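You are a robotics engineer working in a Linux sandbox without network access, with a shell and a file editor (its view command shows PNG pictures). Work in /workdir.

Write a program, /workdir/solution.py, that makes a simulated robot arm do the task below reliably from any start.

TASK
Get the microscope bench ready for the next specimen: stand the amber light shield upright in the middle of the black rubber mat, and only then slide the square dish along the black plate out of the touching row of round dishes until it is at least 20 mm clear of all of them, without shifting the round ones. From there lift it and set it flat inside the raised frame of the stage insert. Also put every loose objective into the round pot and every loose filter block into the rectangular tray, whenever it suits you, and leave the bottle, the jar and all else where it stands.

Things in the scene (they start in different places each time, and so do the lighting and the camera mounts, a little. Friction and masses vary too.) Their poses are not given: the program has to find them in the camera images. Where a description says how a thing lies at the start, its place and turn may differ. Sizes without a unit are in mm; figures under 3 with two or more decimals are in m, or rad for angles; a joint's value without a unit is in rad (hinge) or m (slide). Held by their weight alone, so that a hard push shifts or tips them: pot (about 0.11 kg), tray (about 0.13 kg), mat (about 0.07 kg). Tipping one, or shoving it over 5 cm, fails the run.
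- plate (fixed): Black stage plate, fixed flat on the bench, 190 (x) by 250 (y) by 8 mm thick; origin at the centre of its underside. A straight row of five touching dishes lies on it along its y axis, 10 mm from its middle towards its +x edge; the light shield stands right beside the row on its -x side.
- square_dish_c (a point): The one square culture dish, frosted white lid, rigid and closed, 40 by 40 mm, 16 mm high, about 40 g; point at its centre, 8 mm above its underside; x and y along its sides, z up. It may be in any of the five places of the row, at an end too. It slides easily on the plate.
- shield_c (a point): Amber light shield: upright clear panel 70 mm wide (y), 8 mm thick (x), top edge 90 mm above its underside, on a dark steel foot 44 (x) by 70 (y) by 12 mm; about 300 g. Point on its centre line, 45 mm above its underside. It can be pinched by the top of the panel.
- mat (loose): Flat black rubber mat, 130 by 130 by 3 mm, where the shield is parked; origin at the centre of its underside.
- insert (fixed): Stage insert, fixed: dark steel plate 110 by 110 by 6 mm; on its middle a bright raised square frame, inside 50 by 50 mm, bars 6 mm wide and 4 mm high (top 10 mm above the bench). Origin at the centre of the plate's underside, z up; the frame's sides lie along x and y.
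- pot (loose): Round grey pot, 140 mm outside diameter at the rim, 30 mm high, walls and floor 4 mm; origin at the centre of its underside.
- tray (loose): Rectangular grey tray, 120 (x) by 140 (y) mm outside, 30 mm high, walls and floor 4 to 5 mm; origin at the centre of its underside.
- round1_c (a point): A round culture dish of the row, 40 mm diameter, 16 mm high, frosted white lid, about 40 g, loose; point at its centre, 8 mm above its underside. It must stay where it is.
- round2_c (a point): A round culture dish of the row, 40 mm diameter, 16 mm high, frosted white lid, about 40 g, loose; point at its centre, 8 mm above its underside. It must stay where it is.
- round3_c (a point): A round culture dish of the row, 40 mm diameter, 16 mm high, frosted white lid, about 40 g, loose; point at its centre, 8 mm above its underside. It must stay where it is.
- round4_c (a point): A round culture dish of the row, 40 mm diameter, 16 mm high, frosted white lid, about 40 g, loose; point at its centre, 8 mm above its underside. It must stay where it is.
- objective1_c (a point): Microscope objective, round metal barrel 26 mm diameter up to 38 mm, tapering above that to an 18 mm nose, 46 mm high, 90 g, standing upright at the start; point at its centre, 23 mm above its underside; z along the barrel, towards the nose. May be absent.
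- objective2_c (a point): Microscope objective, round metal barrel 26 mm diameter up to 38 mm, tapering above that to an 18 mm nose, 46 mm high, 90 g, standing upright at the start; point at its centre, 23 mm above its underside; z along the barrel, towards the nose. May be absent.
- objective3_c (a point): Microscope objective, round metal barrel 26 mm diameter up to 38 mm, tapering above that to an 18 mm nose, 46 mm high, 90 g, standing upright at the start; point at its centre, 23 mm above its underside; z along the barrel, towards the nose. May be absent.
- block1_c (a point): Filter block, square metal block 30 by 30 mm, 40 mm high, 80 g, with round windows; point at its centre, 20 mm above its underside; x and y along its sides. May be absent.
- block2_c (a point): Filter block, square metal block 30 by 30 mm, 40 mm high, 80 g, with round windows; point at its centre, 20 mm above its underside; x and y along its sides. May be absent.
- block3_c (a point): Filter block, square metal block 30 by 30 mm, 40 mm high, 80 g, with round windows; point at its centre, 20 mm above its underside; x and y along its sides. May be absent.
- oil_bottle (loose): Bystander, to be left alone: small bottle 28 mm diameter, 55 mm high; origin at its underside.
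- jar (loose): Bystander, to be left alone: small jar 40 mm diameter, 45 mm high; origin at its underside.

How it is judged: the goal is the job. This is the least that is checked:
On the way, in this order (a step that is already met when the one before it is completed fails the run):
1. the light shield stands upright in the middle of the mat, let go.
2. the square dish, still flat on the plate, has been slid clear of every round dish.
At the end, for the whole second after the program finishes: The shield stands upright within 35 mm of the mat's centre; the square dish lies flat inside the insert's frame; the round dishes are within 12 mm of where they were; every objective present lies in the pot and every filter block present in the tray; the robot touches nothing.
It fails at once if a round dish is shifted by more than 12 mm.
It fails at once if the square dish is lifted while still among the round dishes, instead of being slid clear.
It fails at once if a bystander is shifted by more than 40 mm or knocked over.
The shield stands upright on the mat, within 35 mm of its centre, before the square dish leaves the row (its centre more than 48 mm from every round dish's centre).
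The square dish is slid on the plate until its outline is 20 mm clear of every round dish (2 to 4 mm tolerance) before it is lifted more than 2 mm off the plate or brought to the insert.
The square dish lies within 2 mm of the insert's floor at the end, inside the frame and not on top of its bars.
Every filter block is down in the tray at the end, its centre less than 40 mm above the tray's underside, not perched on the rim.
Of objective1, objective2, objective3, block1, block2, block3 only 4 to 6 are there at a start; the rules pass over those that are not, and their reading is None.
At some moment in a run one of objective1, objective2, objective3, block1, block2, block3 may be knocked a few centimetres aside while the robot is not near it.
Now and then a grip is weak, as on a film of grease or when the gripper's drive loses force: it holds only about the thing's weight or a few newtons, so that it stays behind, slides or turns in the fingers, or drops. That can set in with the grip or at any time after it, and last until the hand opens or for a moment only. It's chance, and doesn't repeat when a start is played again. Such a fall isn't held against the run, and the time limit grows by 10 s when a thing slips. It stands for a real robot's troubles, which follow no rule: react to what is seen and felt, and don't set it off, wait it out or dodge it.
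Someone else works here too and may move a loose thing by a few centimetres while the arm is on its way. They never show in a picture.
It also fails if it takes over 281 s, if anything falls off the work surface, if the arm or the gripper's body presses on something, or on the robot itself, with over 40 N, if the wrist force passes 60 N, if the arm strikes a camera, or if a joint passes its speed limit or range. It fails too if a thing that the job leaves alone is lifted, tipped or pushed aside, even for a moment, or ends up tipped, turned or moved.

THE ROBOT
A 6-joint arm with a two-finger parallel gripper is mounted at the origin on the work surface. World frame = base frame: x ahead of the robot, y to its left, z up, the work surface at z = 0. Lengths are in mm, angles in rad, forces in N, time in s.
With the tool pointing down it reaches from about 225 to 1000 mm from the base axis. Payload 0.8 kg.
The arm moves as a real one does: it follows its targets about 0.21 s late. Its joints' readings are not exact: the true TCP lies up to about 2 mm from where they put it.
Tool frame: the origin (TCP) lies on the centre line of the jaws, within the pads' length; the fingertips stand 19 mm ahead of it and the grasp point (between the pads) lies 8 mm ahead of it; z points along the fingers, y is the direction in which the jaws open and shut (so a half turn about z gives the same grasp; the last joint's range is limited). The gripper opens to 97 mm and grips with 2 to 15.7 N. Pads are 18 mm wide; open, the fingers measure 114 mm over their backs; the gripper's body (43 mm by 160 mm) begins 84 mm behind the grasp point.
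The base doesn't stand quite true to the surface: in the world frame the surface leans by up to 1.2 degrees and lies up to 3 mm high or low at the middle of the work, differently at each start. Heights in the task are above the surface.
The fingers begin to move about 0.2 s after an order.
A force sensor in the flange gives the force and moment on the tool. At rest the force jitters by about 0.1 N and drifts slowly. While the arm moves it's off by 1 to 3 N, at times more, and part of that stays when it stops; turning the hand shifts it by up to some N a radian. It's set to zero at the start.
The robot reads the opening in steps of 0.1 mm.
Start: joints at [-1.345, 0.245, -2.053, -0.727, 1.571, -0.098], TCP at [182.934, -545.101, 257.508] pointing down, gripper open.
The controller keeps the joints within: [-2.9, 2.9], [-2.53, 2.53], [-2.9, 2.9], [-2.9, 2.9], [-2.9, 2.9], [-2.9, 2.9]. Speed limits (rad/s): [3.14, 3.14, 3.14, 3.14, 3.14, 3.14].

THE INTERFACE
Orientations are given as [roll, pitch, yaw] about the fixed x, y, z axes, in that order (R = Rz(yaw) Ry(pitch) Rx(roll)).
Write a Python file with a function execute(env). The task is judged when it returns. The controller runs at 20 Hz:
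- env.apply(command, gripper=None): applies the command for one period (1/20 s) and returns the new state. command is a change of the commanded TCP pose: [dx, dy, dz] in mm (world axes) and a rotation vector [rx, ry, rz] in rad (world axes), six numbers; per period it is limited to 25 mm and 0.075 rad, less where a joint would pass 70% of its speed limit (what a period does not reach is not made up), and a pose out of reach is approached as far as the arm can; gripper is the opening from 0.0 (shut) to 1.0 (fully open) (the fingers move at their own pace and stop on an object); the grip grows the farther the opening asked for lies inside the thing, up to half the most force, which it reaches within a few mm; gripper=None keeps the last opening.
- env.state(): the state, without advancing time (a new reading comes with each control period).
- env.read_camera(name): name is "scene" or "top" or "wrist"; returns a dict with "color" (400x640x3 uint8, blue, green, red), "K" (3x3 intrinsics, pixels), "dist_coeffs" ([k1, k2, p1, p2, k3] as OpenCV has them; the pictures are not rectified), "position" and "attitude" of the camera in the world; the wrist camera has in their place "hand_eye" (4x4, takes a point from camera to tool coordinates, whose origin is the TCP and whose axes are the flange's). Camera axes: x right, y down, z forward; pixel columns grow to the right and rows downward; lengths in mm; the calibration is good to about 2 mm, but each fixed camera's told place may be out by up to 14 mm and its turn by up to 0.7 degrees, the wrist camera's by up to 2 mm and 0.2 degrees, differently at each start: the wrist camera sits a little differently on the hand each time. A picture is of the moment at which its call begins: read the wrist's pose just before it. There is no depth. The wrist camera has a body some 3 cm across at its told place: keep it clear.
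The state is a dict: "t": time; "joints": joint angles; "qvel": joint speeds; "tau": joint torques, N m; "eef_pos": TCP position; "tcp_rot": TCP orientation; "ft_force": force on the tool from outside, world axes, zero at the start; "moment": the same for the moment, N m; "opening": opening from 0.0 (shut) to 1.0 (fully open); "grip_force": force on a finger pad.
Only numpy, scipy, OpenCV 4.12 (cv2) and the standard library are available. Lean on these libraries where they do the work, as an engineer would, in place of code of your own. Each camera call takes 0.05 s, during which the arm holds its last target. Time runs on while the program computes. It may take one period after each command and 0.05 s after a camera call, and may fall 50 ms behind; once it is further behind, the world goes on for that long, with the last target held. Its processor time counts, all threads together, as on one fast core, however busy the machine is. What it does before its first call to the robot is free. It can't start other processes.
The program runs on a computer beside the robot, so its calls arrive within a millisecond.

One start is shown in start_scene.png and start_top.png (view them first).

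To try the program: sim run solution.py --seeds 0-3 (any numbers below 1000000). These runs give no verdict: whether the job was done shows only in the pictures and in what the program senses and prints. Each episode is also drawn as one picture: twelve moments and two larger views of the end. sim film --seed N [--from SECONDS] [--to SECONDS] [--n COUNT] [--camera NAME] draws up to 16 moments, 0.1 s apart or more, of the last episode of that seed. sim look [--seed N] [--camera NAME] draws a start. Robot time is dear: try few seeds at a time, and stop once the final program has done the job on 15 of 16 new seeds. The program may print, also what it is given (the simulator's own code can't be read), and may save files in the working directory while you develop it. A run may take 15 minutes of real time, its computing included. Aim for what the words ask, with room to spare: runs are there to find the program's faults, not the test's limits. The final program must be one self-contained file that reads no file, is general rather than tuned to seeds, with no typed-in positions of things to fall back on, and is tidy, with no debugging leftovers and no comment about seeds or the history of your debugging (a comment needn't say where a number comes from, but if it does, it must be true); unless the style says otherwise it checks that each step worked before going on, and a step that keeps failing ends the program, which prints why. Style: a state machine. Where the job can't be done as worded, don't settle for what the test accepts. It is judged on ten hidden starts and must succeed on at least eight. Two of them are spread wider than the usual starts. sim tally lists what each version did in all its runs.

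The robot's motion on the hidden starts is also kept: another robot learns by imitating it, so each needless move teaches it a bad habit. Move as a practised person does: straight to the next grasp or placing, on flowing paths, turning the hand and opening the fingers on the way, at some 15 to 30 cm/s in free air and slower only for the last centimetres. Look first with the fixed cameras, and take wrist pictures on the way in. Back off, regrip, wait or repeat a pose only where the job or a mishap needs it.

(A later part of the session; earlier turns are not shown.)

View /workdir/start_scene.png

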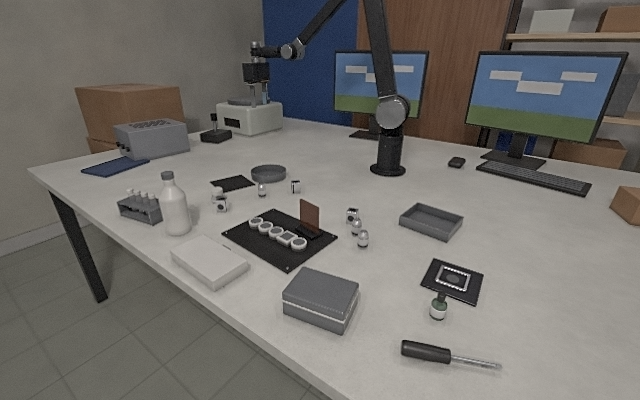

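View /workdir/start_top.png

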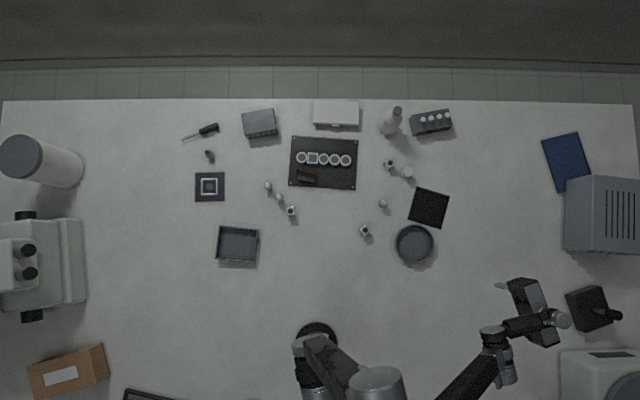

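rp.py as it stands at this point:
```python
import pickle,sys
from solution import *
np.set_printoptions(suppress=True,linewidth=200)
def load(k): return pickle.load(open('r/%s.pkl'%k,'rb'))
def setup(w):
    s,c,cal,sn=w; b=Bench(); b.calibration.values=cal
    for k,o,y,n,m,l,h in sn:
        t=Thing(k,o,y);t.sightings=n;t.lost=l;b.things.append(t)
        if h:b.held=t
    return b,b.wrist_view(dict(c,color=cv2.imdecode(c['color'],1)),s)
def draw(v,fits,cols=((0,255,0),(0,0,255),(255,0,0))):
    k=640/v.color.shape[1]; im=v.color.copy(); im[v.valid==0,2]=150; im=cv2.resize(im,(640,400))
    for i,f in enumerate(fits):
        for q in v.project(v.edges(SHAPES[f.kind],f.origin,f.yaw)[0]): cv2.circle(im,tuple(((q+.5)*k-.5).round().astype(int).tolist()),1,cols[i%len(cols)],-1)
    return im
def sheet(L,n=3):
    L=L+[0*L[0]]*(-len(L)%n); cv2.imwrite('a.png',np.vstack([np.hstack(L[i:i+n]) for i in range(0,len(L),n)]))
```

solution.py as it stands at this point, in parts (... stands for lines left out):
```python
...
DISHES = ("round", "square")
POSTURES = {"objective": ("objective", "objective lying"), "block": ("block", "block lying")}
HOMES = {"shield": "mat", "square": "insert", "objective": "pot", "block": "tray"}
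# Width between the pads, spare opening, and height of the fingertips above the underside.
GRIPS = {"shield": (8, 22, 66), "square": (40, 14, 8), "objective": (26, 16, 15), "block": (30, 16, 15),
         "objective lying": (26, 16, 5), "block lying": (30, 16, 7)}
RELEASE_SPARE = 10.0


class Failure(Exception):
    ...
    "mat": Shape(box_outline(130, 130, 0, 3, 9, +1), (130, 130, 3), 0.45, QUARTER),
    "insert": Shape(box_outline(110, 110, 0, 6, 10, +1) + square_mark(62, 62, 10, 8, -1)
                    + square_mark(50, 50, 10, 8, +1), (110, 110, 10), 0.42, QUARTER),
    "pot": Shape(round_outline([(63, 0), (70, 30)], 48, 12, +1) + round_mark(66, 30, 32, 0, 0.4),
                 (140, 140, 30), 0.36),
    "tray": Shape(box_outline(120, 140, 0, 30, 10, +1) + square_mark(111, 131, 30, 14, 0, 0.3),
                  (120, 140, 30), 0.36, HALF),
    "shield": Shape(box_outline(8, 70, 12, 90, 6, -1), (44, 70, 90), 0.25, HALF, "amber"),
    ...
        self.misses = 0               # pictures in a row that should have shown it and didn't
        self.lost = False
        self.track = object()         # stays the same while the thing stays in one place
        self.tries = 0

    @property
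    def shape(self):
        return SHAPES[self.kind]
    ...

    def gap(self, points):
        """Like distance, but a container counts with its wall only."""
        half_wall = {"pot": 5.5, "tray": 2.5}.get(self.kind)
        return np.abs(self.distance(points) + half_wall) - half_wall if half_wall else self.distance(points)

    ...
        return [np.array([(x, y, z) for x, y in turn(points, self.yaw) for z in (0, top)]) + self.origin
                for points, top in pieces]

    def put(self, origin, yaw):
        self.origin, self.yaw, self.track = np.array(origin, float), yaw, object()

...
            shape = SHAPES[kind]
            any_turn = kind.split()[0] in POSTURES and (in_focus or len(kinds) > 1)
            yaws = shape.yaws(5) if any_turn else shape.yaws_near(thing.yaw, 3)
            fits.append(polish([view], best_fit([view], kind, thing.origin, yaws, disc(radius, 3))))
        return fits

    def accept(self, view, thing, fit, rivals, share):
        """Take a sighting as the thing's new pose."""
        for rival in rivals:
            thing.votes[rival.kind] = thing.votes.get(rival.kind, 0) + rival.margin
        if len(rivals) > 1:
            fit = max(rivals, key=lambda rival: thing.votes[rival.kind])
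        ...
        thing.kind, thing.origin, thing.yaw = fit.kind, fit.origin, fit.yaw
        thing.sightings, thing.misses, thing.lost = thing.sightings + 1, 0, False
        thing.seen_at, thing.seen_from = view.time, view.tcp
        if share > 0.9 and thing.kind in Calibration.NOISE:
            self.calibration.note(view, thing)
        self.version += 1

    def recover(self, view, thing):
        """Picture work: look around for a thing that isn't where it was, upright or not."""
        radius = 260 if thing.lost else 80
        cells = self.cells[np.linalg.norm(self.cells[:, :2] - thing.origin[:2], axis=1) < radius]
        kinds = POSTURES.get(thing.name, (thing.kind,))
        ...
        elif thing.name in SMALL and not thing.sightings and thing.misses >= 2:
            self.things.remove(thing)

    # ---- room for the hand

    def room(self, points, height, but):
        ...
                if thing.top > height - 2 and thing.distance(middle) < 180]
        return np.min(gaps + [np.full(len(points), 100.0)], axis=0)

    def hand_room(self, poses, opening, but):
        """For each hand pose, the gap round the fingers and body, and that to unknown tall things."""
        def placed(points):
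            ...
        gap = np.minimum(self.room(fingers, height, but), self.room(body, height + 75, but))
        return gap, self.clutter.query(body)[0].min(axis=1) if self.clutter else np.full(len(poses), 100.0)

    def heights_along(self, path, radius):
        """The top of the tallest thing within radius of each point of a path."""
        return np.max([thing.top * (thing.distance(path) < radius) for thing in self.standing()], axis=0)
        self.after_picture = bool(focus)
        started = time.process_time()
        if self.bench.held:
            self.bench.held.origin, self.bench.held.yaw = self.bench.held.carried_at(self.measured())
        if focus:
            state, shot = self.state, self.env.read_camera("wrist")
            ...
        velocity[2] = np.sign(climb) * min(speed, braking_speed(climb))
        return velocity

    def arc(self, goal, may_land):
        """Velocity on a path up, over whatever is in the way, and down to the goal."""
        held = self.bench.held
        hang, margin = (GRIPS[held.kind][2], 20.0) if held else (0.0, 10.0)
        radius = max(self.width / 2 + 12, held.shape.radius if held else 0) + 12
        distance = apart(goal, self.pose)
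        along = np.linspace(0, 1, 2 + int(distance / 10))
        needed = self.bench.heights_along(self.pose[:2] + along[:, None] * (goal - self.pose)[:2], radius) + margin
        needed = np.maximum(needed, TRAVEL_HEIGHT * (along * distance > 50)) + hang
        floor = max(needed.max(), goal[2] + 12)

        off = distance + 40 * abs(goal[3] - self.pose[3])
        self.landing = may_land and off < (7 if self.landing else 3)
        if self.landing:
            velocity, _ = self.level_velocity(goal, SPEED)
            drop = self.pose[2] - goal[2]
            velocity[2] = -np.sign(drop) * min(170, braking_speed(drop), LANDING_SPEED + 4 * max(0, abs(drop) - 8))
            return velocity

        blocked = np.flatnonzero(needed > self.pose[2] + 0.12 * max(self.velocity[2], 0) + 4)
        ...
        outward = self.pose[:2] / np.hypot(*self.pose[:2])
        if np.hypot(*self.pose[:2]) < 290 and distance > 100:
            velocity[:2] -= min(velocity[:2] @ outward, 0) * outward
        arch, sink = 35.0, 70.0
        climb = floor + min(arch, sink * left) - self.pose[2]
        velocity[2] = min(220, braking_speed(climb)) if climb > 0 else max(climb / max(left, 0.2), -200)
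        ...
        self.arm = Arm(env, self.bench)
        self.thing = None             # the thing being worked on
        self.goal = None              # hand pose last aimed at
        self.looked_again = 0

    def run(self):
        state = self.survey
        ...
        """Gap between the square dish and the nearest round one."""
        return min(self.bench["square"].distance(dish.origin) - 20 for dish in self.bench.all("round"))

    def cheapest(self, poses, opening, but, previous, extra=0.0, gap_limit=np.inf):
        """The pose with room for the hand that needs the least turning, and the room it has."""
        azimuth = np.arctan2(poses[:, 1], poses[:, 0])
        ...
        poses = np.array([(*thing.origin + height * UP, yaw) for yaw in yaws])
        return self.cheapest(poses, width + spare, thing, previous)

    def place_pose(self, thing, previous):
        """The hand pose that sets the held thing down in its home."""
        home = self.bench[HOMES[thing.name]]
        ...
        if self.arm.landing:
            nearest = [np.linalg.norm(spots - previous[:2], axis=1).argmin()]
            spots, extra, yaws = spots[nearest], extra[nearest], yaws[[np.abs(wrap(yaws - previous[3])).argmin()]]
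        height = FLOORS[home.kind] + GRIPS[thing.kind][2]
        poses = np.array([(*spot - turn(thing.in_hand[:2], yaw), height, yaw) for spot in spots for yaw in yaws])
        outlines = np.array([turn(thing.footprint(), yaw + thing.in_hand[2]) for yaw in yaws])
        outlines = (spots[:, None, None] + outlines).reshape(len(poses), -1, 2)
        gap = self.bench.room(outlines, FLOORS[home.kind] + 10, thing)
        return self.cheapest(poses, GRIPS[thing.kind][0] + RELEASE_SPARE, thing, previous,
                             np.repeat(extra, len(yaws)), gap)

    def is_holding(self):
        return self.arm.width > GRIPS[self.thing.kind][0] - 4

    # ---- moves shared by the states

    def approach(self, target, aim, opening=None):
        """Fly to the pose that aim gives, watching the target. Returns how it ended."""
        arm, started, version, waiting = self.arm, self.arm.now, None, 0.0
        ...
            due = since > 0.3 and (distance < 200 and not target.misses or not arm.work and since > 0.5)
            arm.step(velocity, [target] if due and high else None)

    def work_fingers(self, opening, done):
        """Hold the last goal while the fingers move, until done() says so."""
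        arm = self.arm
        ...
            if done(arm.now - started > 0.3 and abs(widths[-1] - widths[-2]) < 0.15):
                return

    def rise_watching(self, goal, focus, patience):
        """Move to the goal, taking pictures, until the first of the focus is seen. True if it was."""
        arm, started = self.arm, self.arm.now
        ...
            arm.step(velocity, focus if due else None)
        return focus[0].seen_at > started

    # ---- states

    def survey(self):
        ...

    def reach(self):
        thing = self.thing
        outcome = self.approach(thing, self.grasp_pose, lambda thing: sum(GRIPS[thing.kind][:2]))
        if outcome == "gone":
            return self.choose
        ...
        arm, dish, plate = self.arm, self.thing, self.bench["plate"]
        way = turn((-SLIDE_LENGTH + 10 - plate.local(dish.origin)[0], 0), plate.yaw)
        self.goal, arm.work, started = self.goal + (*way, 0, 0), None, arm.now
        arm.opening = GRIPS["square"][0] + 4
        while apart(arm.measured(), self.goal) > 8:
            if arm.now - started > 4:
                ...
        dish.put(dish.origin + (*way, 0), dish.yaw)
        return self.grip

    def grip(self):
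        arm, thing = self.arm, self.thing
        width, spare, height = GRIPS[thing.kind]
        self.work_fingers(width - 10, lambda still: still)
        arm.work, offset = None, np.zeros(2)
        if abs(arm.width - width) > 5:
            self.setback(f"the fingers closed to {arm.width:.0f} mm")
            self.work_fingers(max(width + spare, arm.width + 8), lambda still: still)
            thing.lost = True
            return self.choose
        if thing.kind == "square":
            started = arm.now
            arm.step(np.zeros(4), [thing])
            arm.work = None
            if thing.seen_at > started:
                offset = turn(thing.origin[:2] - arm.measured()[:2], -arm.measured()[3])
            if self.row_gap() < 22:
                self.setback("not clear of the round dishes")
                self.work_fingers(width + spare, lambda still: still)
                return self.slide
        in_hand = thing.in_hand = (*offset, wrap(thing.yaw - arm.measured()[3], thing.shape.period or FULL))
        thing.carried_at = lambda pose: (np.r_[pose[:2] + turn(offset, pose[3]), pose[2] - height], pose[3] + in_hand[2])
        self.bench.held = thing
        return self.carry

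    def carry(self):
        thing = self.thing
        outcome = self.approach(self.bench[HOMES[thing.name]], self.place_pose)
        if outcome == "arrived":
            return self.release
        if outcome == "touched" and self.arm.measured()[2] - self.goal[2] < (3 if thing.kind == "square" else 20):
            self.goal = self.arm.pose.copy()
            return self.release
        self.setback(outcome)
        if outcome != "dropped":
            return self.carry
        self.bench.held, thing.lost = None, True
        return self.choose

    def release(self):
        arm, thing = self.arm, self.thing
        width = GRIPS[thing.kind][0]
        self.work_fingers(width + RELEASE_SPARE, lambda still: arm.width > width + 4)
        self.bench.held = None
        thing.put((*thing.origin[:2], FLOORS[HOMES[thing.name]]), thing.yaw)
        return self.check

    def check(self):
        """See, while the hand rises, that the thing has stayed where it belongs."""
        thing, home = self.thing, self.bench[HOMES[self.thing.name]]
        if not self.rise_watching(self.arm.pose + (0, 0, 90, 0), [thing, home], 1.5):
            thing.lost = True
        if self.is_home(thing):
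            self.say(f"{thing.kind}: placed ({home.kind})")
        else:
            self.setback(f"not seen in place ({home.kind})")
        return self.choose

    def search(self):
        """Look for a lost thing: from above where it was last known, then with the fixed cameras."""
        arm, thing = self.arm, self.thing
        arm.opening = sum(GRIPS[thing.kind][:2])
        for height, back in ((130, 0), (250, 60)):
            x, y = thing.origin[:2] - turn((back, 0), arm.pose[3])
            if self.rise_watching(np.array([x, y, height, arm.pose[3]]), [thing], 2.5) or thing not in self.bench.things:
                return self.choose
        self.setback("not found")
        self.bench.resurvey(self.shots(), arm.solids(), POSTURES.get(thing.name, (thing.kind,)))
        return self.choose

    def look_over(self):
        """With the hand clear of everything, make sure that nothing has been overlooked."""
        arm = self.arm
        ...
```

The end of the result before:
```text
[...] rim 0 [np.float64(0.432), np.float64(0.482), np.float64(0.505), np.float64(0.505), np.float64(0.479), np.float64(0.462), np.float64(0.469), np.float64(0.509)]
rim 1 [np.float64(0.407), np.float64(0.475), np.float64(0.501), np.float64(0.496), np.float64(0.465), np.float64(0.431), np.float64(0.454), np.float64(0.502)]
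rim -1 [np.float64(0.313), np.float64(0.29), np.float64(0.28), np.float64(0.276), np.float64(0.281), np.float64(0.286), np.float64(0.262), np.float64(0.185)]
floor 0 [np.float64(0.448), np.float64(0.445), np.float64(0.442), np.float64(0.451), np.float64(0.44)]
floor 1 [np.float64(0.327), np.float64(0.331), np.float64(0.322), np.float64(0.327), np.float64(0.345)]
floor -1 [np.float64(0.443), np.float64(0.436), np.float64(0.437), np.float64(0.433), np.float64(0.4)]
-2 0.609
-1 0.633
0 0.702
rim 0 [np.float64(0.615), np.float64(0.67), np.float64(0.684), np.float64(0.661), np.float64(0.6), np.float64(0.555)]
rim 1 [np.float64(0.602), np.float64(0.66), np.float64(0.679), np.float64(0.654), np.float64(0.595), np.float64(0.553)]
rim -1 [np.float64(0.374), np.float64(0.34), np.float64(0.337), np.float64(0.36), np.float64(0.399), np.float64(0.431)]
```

```bash
cd /workdir; python3 - <<'E'
s=open('solution.py').read()
def rep(a,b,n=1):
    global s
    assert s.count(a)>=1,a
    s=s.replace(a,b)
rep("round_outline([(63, 0), (70, 30)], 48, 12, +1) + round_mark(66, 30, 32, 0, 0.4)","round_outline([(66, 0), (69.5, 30)], 48, 12, +1) + round_mark(65.7, 30, 32, 0, 0.4)")
rep("square_mark(111, 131, 30, 14, 0, 0.3)","square_mark(112, 132, 30, 14, 0, 0.4)")
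rep('{"pot": 5.5, "tray": 2.5}','{"pot": 4.5, "tray": 2.5}')
rep('''# Width between the pads, spare opening, and height of the fingertips above the underside.
GRIPS = {"shield": (8, 22, 66), "square": (40, 14, 8), "objective": (26, 16, 15), "block": (30, 16, 15),
         "objective lying": (26, 16, 5), "block lying": (30, 16, 7)}
RELEASE_SPARE = 10.0
''','''# Height of the fingertips above the underside of the thing they grip.
GRIP_HEIGHT = {"shield": 66, "square": 8, "objective": 15, "block": 15, "objective lying": 5, "block lying": 7}
GRASP_SPARE, RELEASE_SPARE = 16.0, 10.0       # opening beyond the thing's width
''')
rep("        self.tries = 0\n","        self.tries = 0\n        self.in_hand = None           # x, y and turn in the hand's frame while it is held\n")
rep('''    def put(self, origin, yaw):''','''    def width_across(self, hand_yaw):
        """What the jaws measure when they close on the thing at this yaw."""
        if self.kind == "shield":
            return 8.0
        return self.shape.size[int(abs(wrap(hand_yaw - self.yaw, HALF)) < QUARTER / 2)]

    def move_with(self, hand):
        self.origin = np.r_[hand[:2] + turn(self.in_hand[:2], hand[3]), hand[2] - GRIP_HEIGHT[self.kind]]
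        self.yaw = hand[3] + self.in_hand[2]

    def put(self, origin, yaw):''')
rep("self.bench.held.origin, self.bench.held.yaw = self.bench.held.carried_at(self.measured())","self.bench.held.move_with(self.measured())")
# follow: prefer staying put
rep('''            fits.append(polish([view], best_fit([view], kind, thing.origin, yaws, disc(radius, 3))))
        return fits
''','''            fits.append(polish([view], best_fit([view], kind, thing.origin, yaws, disc(radius, 3))))
        if thing.sightings and thing.kind in FIXTURES:
            unmoved = polish([view], Fit(thing.kind, 0.0, thing.origin, thing.yaw), 2.0)
            if unmoved.score > fits[0].score - 0.06:
                return [unmoved]
        return fits
''')
rep("if share > 0.9 and thing.kind in Calibration.NOISE:","if share > (0.7 if thing.kind in FIXTURES else 0.9) and thing.kind in Calibration.NOISE:")
a=s.index('        radius = 260 if thing.lost else 80'); b=s.index('    # ---- room for the hand')
s=s[:a]+'''        kinds = SMALL if thing.name in SMALL and not thing.sightings else POSTURES.get(thing.name, (thing.kind,))
        for radius in (30, 90, 260) if thing.lost else (80,):
            cells = self.cells[np.linalg.norm(self.cells[:, :2] - thing.origin[:2], axis=1) < radius]
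            if thing.kind not in FIXTURES:
                cells = self.free_cells([view], cells, thing, fixtures=False)
            fits = yield from scan([view], kinds, cells, lambda kind: SHAPES[kind].good + 0.04)
            fits = [fit for fit in fits if view.share(SHAPES[fit.kind], fit.origin, fit.yaw) > 0.7]
            if fits and thing is not self.held:
                self.accept(view, thing, fits[0], [], 0.0)
                return
        if thing.name in SMALL and not thing.sightings and thing.misses >= 2:
            self.things.remove(thing)

'''+s[b:]
a=s.index('    def hand_room('); b=s.index('    def heights_along')
s=s[:a]+'''    def hand_room(self, poses, openings, but):
        """For each hand pose, the gap round the fingers and body, and that to unknown tall things."""
        body = np.r_[lattice((-22, 22), np.linspace(-80, 80, 7)), lattice((55, 88), (-35, -3))]
        body = np.array([turn(body, pose[3]) + pose[:2] for pose in poses])
        fingers = np.array([turn(lattice((-9, 0, 9), (-half - 8.5, -half, half, half + 8.5)), pose[3]) + pose[:2]
                            for pose, half in zip(poses, openings / 2)])
        gap = np.minimum(self.room(fingers, poses[0, 2], but), self.room(body, poses[0, 2] + 75, but))
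        return gap, self.clutter.query(body)[0].min(axis=1) if self.clutter else np.full(len(poses), 100.0)

'''+s[b:]
rep('''    def arc(self, goal, may_land):
        """Velocity on a path up, over whatever is in the way, and down to the goal."""''','''    def arc(self, goal, may_land, hover=0.0):
        """Velocity on a path up, over whatever is in the way, and (once allowed) down to the goal."""''')
rep("(GRIPS[held.kind][2], 20.0) if held","(GRIP_HEIGHT[held.kind], 18.0) if held")
rep("        floor = max(needed.max(), goal[2] + 12)\n","        # The hand trails its target, so the way across ends a little above the obstacles.\n        floor = max(needed.max(), goal[2]) + 12 + hover\n")
rep("""            velocity[2] = -np.sign(drop) * min(170, braking_speed(drop), LANDING_SPEED + 4 * max(0, abs(drop) - 8))
""","""            speed = min(150, braking_speed(drop), LANDING_SPEED + 3 * max(0, abs(drop) - 8))
            velocity[2] = -np.sign(drop) * (min(speed, 90) if floor - 12 < self.pose[2] < floor + 10 else speed)
""")
rep("arch, sink = 35.0, 70.0","arch, sink = 22.0, 70.0")
a=s.index('    def cheapest('); b=s.index('    def place_pose')
s=s[:a]+'''    def cheapest(self, poses, openings, but, previous, extra, gap_limit=np.inf):
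        """The pose with room for the hand that needs the least turning, and the room it has."""
        azimuth = np.arctan2(poses[:, 1], poses[:, 0])
        poses[:, 3] = azimuth + wrap(poses[:, 3] - azimuth)
        gap, clutter = self.bench.hand_room(poses, openings, but)
        gap = np.minimum(gap, gap_limit)
        cost = (extra + np.abs(poses[:, 3] - previous[3]) + 0.3 * np.abs(poses[:, 3] - azimuth)
                + 0.25 * np.maximum(8 - gap, 0) + 1.0 * np.maximum(3 - gap, 0) + 0.05 * np.maximum(30 - clutter, 0)
                + 100 * (np.abs(poses[:, 3] - azimuth) > LAST_JOINT_RANGE))
        best = cost.argmin()
        return poses[best], gap[best]

    def grasp_pose(self, thing, previous):
        if thing.kind == "shield":
            yaws = thing.yaw + np.array([-QUARTER, QUARTER])
        elif thing.kind == "square" and self.row_gap() < 20:
            yaws = thing.yaw + wrap(self.bench["plate"].yaw - thing.yaw + QUARTER / 2) // QUARTER * QUARTER \\
                + np.array([-QUARTER, QUARTER])
        elif thing.shape.period:
            yaws = thing.yaw + np.arange(4) * QUARTER
        else:
            yaws = previous[3] + np.arange(24) * FULL / 24
        if self.arm.landing:
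            yaws = yaws[[np.abs(wrap(yaws - previous[3])).argmin()]]
        poses = np.array([(*thing.origin + GRIP_HEIGHT[thing.kind] * UP, yaw) for yaw in yaws])
        widths = np.array([thing.width_across(yaw) for yaw in yaws])
        return self.cheapest(poses, widths + GRASP_SPARE, thing, previous, 2.0 * (widths > widths.min()))

'''+s[b:]
rep("height = FLOORS[home.kind] + GRIPS[thing.kind][2]","height = FLOORS[home.kind] + GRIP_HEIGHT[thing.kind] - 1")
rep("self.cheapest(poses, GRIPS[thing.kind][0] + RELEASE_SPARE, thing,","self.cheapest(poses, np.full(len(poses), self.held_width + RELEASE_SPARE), thing,")
rep('''    def is_holding(self):
        return self.arm.width > GRIPS[self.thing.kind][0] - 4

''','')
rep("        self.looked_again = 0\n","        self.held_width = 0.0\n        self.looked_again = 0\n")
a=s.index('    def approach('); b=s.index('    def work_fingers')
s=s[:a]+'''    def approach(self, target, aim):
        """Fly to the pose that aim gives, watching the target on the way. Returns how it ended."""
        arm, bench, started = self.arm, self.bench, self.arm.now
        version, waiting, settling, forces = None, 0.0, 0.0, []
        self.goal, arm.landing = arm.pose.copy(), False
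        while arm.now - started < 15:
            if bench.held and arm.width < self.held_width - 3:
                return "dropped"
            if target not in bench.all(*HOMES, *FIXTURES):
                return "gone"
            if version != bench.version:
                version = bench.version
                self.goal, gap = aim(self.thing, self.goal)
            distance = apart(arm.pose, self.goal)
            if not bench.held and not arm.landing and (distance < 20 or np.hypot(*arm.velocity[:2]) > 80):
                arm.opening = target.width_across(self.goal[3]) + np.clip(gap + GRASP_SPARE / 2, 7, 24)

            sure = (target.seen_at > started and apart(target.seen_from, self.goal) < 130 and not target.misses
                    and target.sightings >= 2)
            velocity = arm.arc(self.goal, sure and gap > (-2 if bench.held else -5), 70.0 * (waiting > 1.2))
            waiting += PERIOD * (distance < 10 and not arm.landing)
            if waiting > 3.5:
                return "no room" if sure else "not seen"

            forces.append(arm.state["ft_force"][2])
            if arm.landing and forces[-1] - np.median(forces[-12:]) > BUMP_FORCE:
                arm.recoil()
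                return "touched"
            settling = settling + PERIOD if arm.landing and abs(arm.pose[2] - self.goal[2]) < 0.5 else 0.0
            if settling and arm.is_at(self.goal, 2.5 + 10 * max(0, settling - 0.25)):
                return "arrived"

            since = arm.now - arm.looked_at
            useful = not arm.landing or arm.measured()[2] > self.goal[2] + 30
            due = since > 0.3 and (distance < 200 and not target.misses or not arm.work and since > 0.5)
            arm.step(velocity, [target] if due and useful else None)
        return "not reached"

'''+s[b:]
a=s.index('    def rise_watching('); b=s.index('    # ---- states')
s=s[:a]+'''    def watch(self, goal, focus, patience):
        """Move to the goal, taking pictures, until the thing in hand is seen. True if it was."""
        arm, thing, started = self.arm, self.thing, self.arm.now
        arm.work, arm.landing = None, False
        while thing.seen_at <= started and (arm.now - started < patience or arm.work):
            due = not arm.work and arm.now - arm.looked_at > 0.15 and arm.now - started < patience
            velocity = arm.straight(goal, 200) if apart(goal, arm.pose) < 5 else arm.arc(goal, False)
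            arm.step(velocity, focus if due else None)
        return thing.seen_at > started

'''+s[b:]
rep("self.approach(thing, self.grasp_pose, lambda thing: sum(GRIPS[thing.kind][:2]))","self.approach(thing, self.grasp_pose)")
rep('arm.opening = GRIPS["square"][0] + 4','arm.opening = dish.width_across(self.goal[3]) + 4')
a=s.index('    def grip(self)'); b=s.index('    def look_over')
s=s[:a]+'''    def grip(self):
        arm, thing = self.arm, self.thing
        width = thing.width_across(self.goal[3])
        self.work_fingers(width - 10, lambda still: still)
        arm.work, offset = None, np.zeros(2)
        if abs(arm.width - width) > 5:
            self.setback(f"the fingers closed to {arm.width:.0f} mm")
            self.work_fingers(max(width, arm.width) + RELEASE_SPARE, lambda still: still)
            thing.lost = True
            return self.choose
        if thing.kind == "square":
            started = arm.now
            arm.step(np.zeros(4), [thing])
            arm.work = None
            if thing.seen_at > started:
                offset = turn(thing.origin[:2] - arm.measured()[:2], -arm.measured()[3])
            if self.row_gap() < 22:
                self.setback("not clear of the round dishes")
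                self.work_fingers(width + RELEASE_SPARE, lambda still: still)
                return self.slide
        square_turn = np.round((thing.yaw - arm.measured()[3]) / QUARTER) * QUARTER
        thing.in_hand, self.held_width, self.bench.held = (*offset, square_turn), arm.width, thing
        return self.carry

    def carry(self):
        arm, thing = self.arm, self.thing
        outcome = self.approach(self.bench[HOMES[thing.name]], self.place_pose)
        if outcome == "touched":
            # A thing that has crept down in the fingers lands early; a dish off its aim is on the frame.
            early, aside = arm.measured()[2] - self.goal[2], apart(arm.measured(), self.goal)
            if early < 9 and aside < 3 if thing.kind == "square" else early < 21:
                self.goal, outcome = arm.pose.copy(), "arrived"
        if outcome == "arrived":
            return self.release
        self.setback(outcome)
        if outcome != "dropped":
            return self.carry
        self.bench.held, thing.lost = None, True
        thing.put(thing.origin * (1, 1, 0), thing.yaw)
        return self.choose

    def release(self):
        arm, thing = self.arm, self.thing
        self.work_fingers(self.held_width + RELEASE_SPARE, lambda still: arm.width > self.held_width + 4)
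        self.bench.held = None
        thing.put((*thing.origin[:2], FLOORS[HOMES[thing.name]]), thing.yaw)
        return self.check

    def check(self):
        """See, while the hand rises, that the thing has stayed where it belongs."""
        thing, home = self.thing, self.bench[HOMES[self.thing.name]]
        thing.lost = not self.watch(self.arm.pose + (0, 0, 90, 0), [home, thing], 1.5)
        if self.is_home(thing):
            self.say(f"{thing.kind}: placed ({home.kind})")
        else:
            self.setback(f"not seen in place ({home.kind})")
        return self.choose

    def search(self):
        """Look for a lost thing: from ever higher above where it was, then with the fixed cameras."""
        arm, thing = self.arm, self.thing
        arm.opening = max(arm.opening, thing.width_across(arm.pose[3]) + GRASP_SPARE)
        for height, back, patience in ((thing.top + 20, 0, 1.2), (160, 40, 2.0), (260, 80, 2.0)):
            x, y = thing.origin[:2] - turn((back, 0), arm.pose[3])
            if self.watch(np.array([x, y, height, arm.pose[3]]), [thing], patience) or thing not in self.bench.things:
                return self.choose
        self.setback("not found")
        self.bench.resurvey(self.shots(), arm.solids(), POSTURES.get(thing.name, (thing.kind,)))
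        return self.choose

'''+s[b:]
rep("until the thing in hand is seen","until the thing being worked on is seen")
open('solution.py','w').write(s)
E
cat > probe2.py <<'E'
import pickle,os
def execute(env):
    sh=[env.read_camera(n) for n in('top','scene')]
    pickle.dump(sh,open('f/%d.pkl'%int(sh[0]['position'][0]*1000),'wb'))
E
mkdir -p f; sim run probe2.py --seeds 100-123 | tail -1; ls f | wc -l
cat > t10.py <<'E'
from rp import *
import glob,solution
L=[];orig=solution.scan
def sc(views,kinds,cells,least,**k):
    if kinds==SMALL:
        r=yield from orig(views,kinds,cells,lambda k:.17,**k); sc.r=r; sc.v=views
        return [f for f in r if f.score>=least(f.kind)]
    r=yield from orig(views,kinds,cells,least,**k); sc.fx.append(round(r[0].score,2) if r else 0); return r
solution.scan=sc
for i,f in enumerate(sorted(glob.glob('f/*.pkl'))):
    sh=pickle.load(open(f,'rb'));b=Bench();sc.fx=[]
    try: b.survey(sh)
    except Failure as e: print(i,e); L.append(cv2.resize(sh[0]['color'][90:300,140:500],(650,380))); continue
    top=sc.v[0]; im=cv2.convertScaleAbs(cv2.resize(top.color,None,fx=2,fy=2,interpolation=cv2.INTER_CUBIC),alpha=1.4)
    for t in b.things:
        if t.kind in FIXTURES+('square','shield'):
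            for q in top.project(top.edges(t.shape,t.origin,t.yaw)[0]): cv2.circle(im,tuple((q*2+.5).round().astype(int).tolist()),0,(0,255,0))
    for r in sc.r:
        cv2.putText(im,r.kind[:2]+'%d'%(r.score*100),tuple((top.project(r.origin)*2+(4,16)).astype(int).tolist()),0,.4,(0,0,255) if r.score>.25 else (255,0,0))
    cv2.putText(im,str(i),(325,220),0,.7,(0,255,255))
    print(i,sc.fx,b['plate'].origin.round()[:2],round(wrap(b['plate'].yaw),2),' '.join('%s%d'%(r.kind[:2],r.score*100) for r in sc.r))
    L.append(im[190:570,315:965])
sheet(L[:12]);import os;os.rename('a.png','b.png');sheet(L[12:24])
E
python3 t10.py
```

View /workdir/b.png

View /workdir/a.png

```text
24 run
24
0 [0.84, 0.77, 0.6, 0.83, 0.58] [558.  70.] -0.24 bl49 bl48 bl45 bo44 ob31 ob31 ob29 ja24 bo23 ja21 bl20 bl18 bl17 bl17
1 [0.84, 0.76, 0.61, 0.8, 0.66] [573.  91.] 0.0 bl48 bo45 bl43 bl43 ob37 ob34 ja32 ob30 bo21 bl19 bl19 ja18 bl18 ja18 ja17 ja17 bl17
2 [0.86, 0.73, 0.7, 0.82, 0.61] [632. -16.] 0.05 bl42 bl40 bl40 bo38 ja36 bl23 ja20 bl19 ja19 ja19 bl18 bl18 ja17 ja17 ja17 bo17
3 [0.83, 0.74, 0.65, 0.78, 0.69] [537. -90.] -0.02 ja49 bl47 bl47 bl47 bo41 ob33 ja19 bl19 ja19 bl17 ja17 ja17
4 [0.84, 0.75, 0.64, 0.83, 0.61] [621. -22.] -0.15 bl50 bl49 bl45 ja45 bo44 ob34 ob33 ob30 ja20 ja19 ja19 bl19 ja17 ja17
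5 the top camera shows no mat
6 [0.81, 0.77, 0.59, 0.78, 0.72] [ 631. -100.] -0.08 bo48 bl39 ob38 bl38 bl29 ja22 bl19 bl18 bl18 bl17 bl17 bl17
7 [0.84, 0.77, 0.63, 0.84, 0.58] [586.  13.] 0.04 ja50 bl48 bl46 bo46 bl42 ob30 ob30 ob25 bl22 bl20 bl20 bl19 ja19 bl18 ja17 bl17
8 [0.85, 0.75, 0.6, 0.78, 0.53] [624. 111.] 0.18 bl46 bl45 ob34 ob33 ob28 ja25 bo20 bl17
9 [0.79, 0.75, 0.64, 0.83, 0.62] [604.  57.] 0.12 bl45 bl44 bl40 bo39 ob37 ob36 ja33 ob30 bo20 ja19 bo18 bl18 ja18 bl17 ja17 ja17
10 [0.87, 0.77, 0.52, 0.86, 0.68] [616.   8.] -0.14 bl48 bl45 bo42 ob35 ob31 ja25 ja19 bl19 bo18 bl17 ja17 ja17
11 [0.8, 0.79, 0.64, 0.87, 0.62] [616. -16.] -0.07 bo46 bl45 bl44 ob32 ob30 ja26 ja20 bl18 bl18 ja18 bl17 bl17 ja17 ja17 bl17 bl17
12 [0.85, 0.75, 0.57, 0.86, 0.61] [588.  -2.] -0.09 bl53 bl48 bl47 bo43 ob29 ja19 bl18 bl18 ja18 bl18 ja18 bl17
13 [0.86, 0.73, 0.58, 0.86, 0.64] [ 595. -126.] 0.1 bl48 bl45 bo42 bl35 ob35 ob34 ja30 ob29 ja20 bl18 bl18 bl17 bl17 ja17 bl17 ja17 ja17 bl17
14 [0.85, 0.77, 0.62, 0.85, 0.71] [671. -96.] 0.05 ja46 bo45 bl43 ob34 bl34 ob32 bl21 ja19 ja18 bl18 ja17
15 [0.85, 0.75, 0.7, 0.84, 0.54] [669.  13.] 0.0 bl52 bo50 bl50 bl47 ob35 ja27 ob26 bl22 ja19 bo19 bl17 bl17
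16 [0.84, 0.78, 0.57, 0.85, 0.66] [636.  93.] -0.15 bl48 bo46 bl46 bl46 ja45 ob36 ob36 ob33 bl20 bl19 ja19 bl17 ja17
17 [0.87, 0.76, 0.6, 0.85, 0.56] [550. 108.] -0.07 bl46 bl41 bl39 bo39 ob34 ja31 bl21 ja21 bo18 bl18 bo18 ja17 bo17 ja17 ja17 ja17
18 [0.85, 0.74, 0.69, 0.86, 0.64] [597.  38.] 0.22 bo46 bl44 bl41 ja40 bl35 ob33 ob32 ob32 ja19 bl17 bl17 ja17
19 [0.86, 0.78, 0.69, 0.81, 0.65] [563. -34.] -0.18 bo50 bl49 ja37 bl37 ob34 ob29 bl29 ja24 bl20 ja20 ja19 ja19 ja18 ja18
20 [0.81, 0.76, 0.7, 0.83, 0.68] [631.  12.] 0.08 bo53 bl41 bl37 bl36 ob35 ob32 ob26 bl25 ja24 bl23 ja19 ja18 bl18 bo18 bl18 ja18 ja17 bl17
21 [0.84, 0.77, 0.63, 0.81, 0.64] [640.  20.] -0.23 bl45 bo44 ob33 ob32 ja32 ob30 ja22 bl20
22 [0.79, 0.76, 0.6, 0.82, 0.71] [558.  49.] -0.18 bo49 bl45 bl44 ja39 ja33 ob31 ob23 ja20 ja18 bl17 bl17 bl17 ja17
23 [0.86, 0.79, 0.71, 0.89, 0.66] [598.  65.] 0.08 bo52 bl40 bl36 bl35 bl35 ob33 ob32 ob31 bl24 bl20 bo19 bl19 ja19 bl18 bl17 ja17
```

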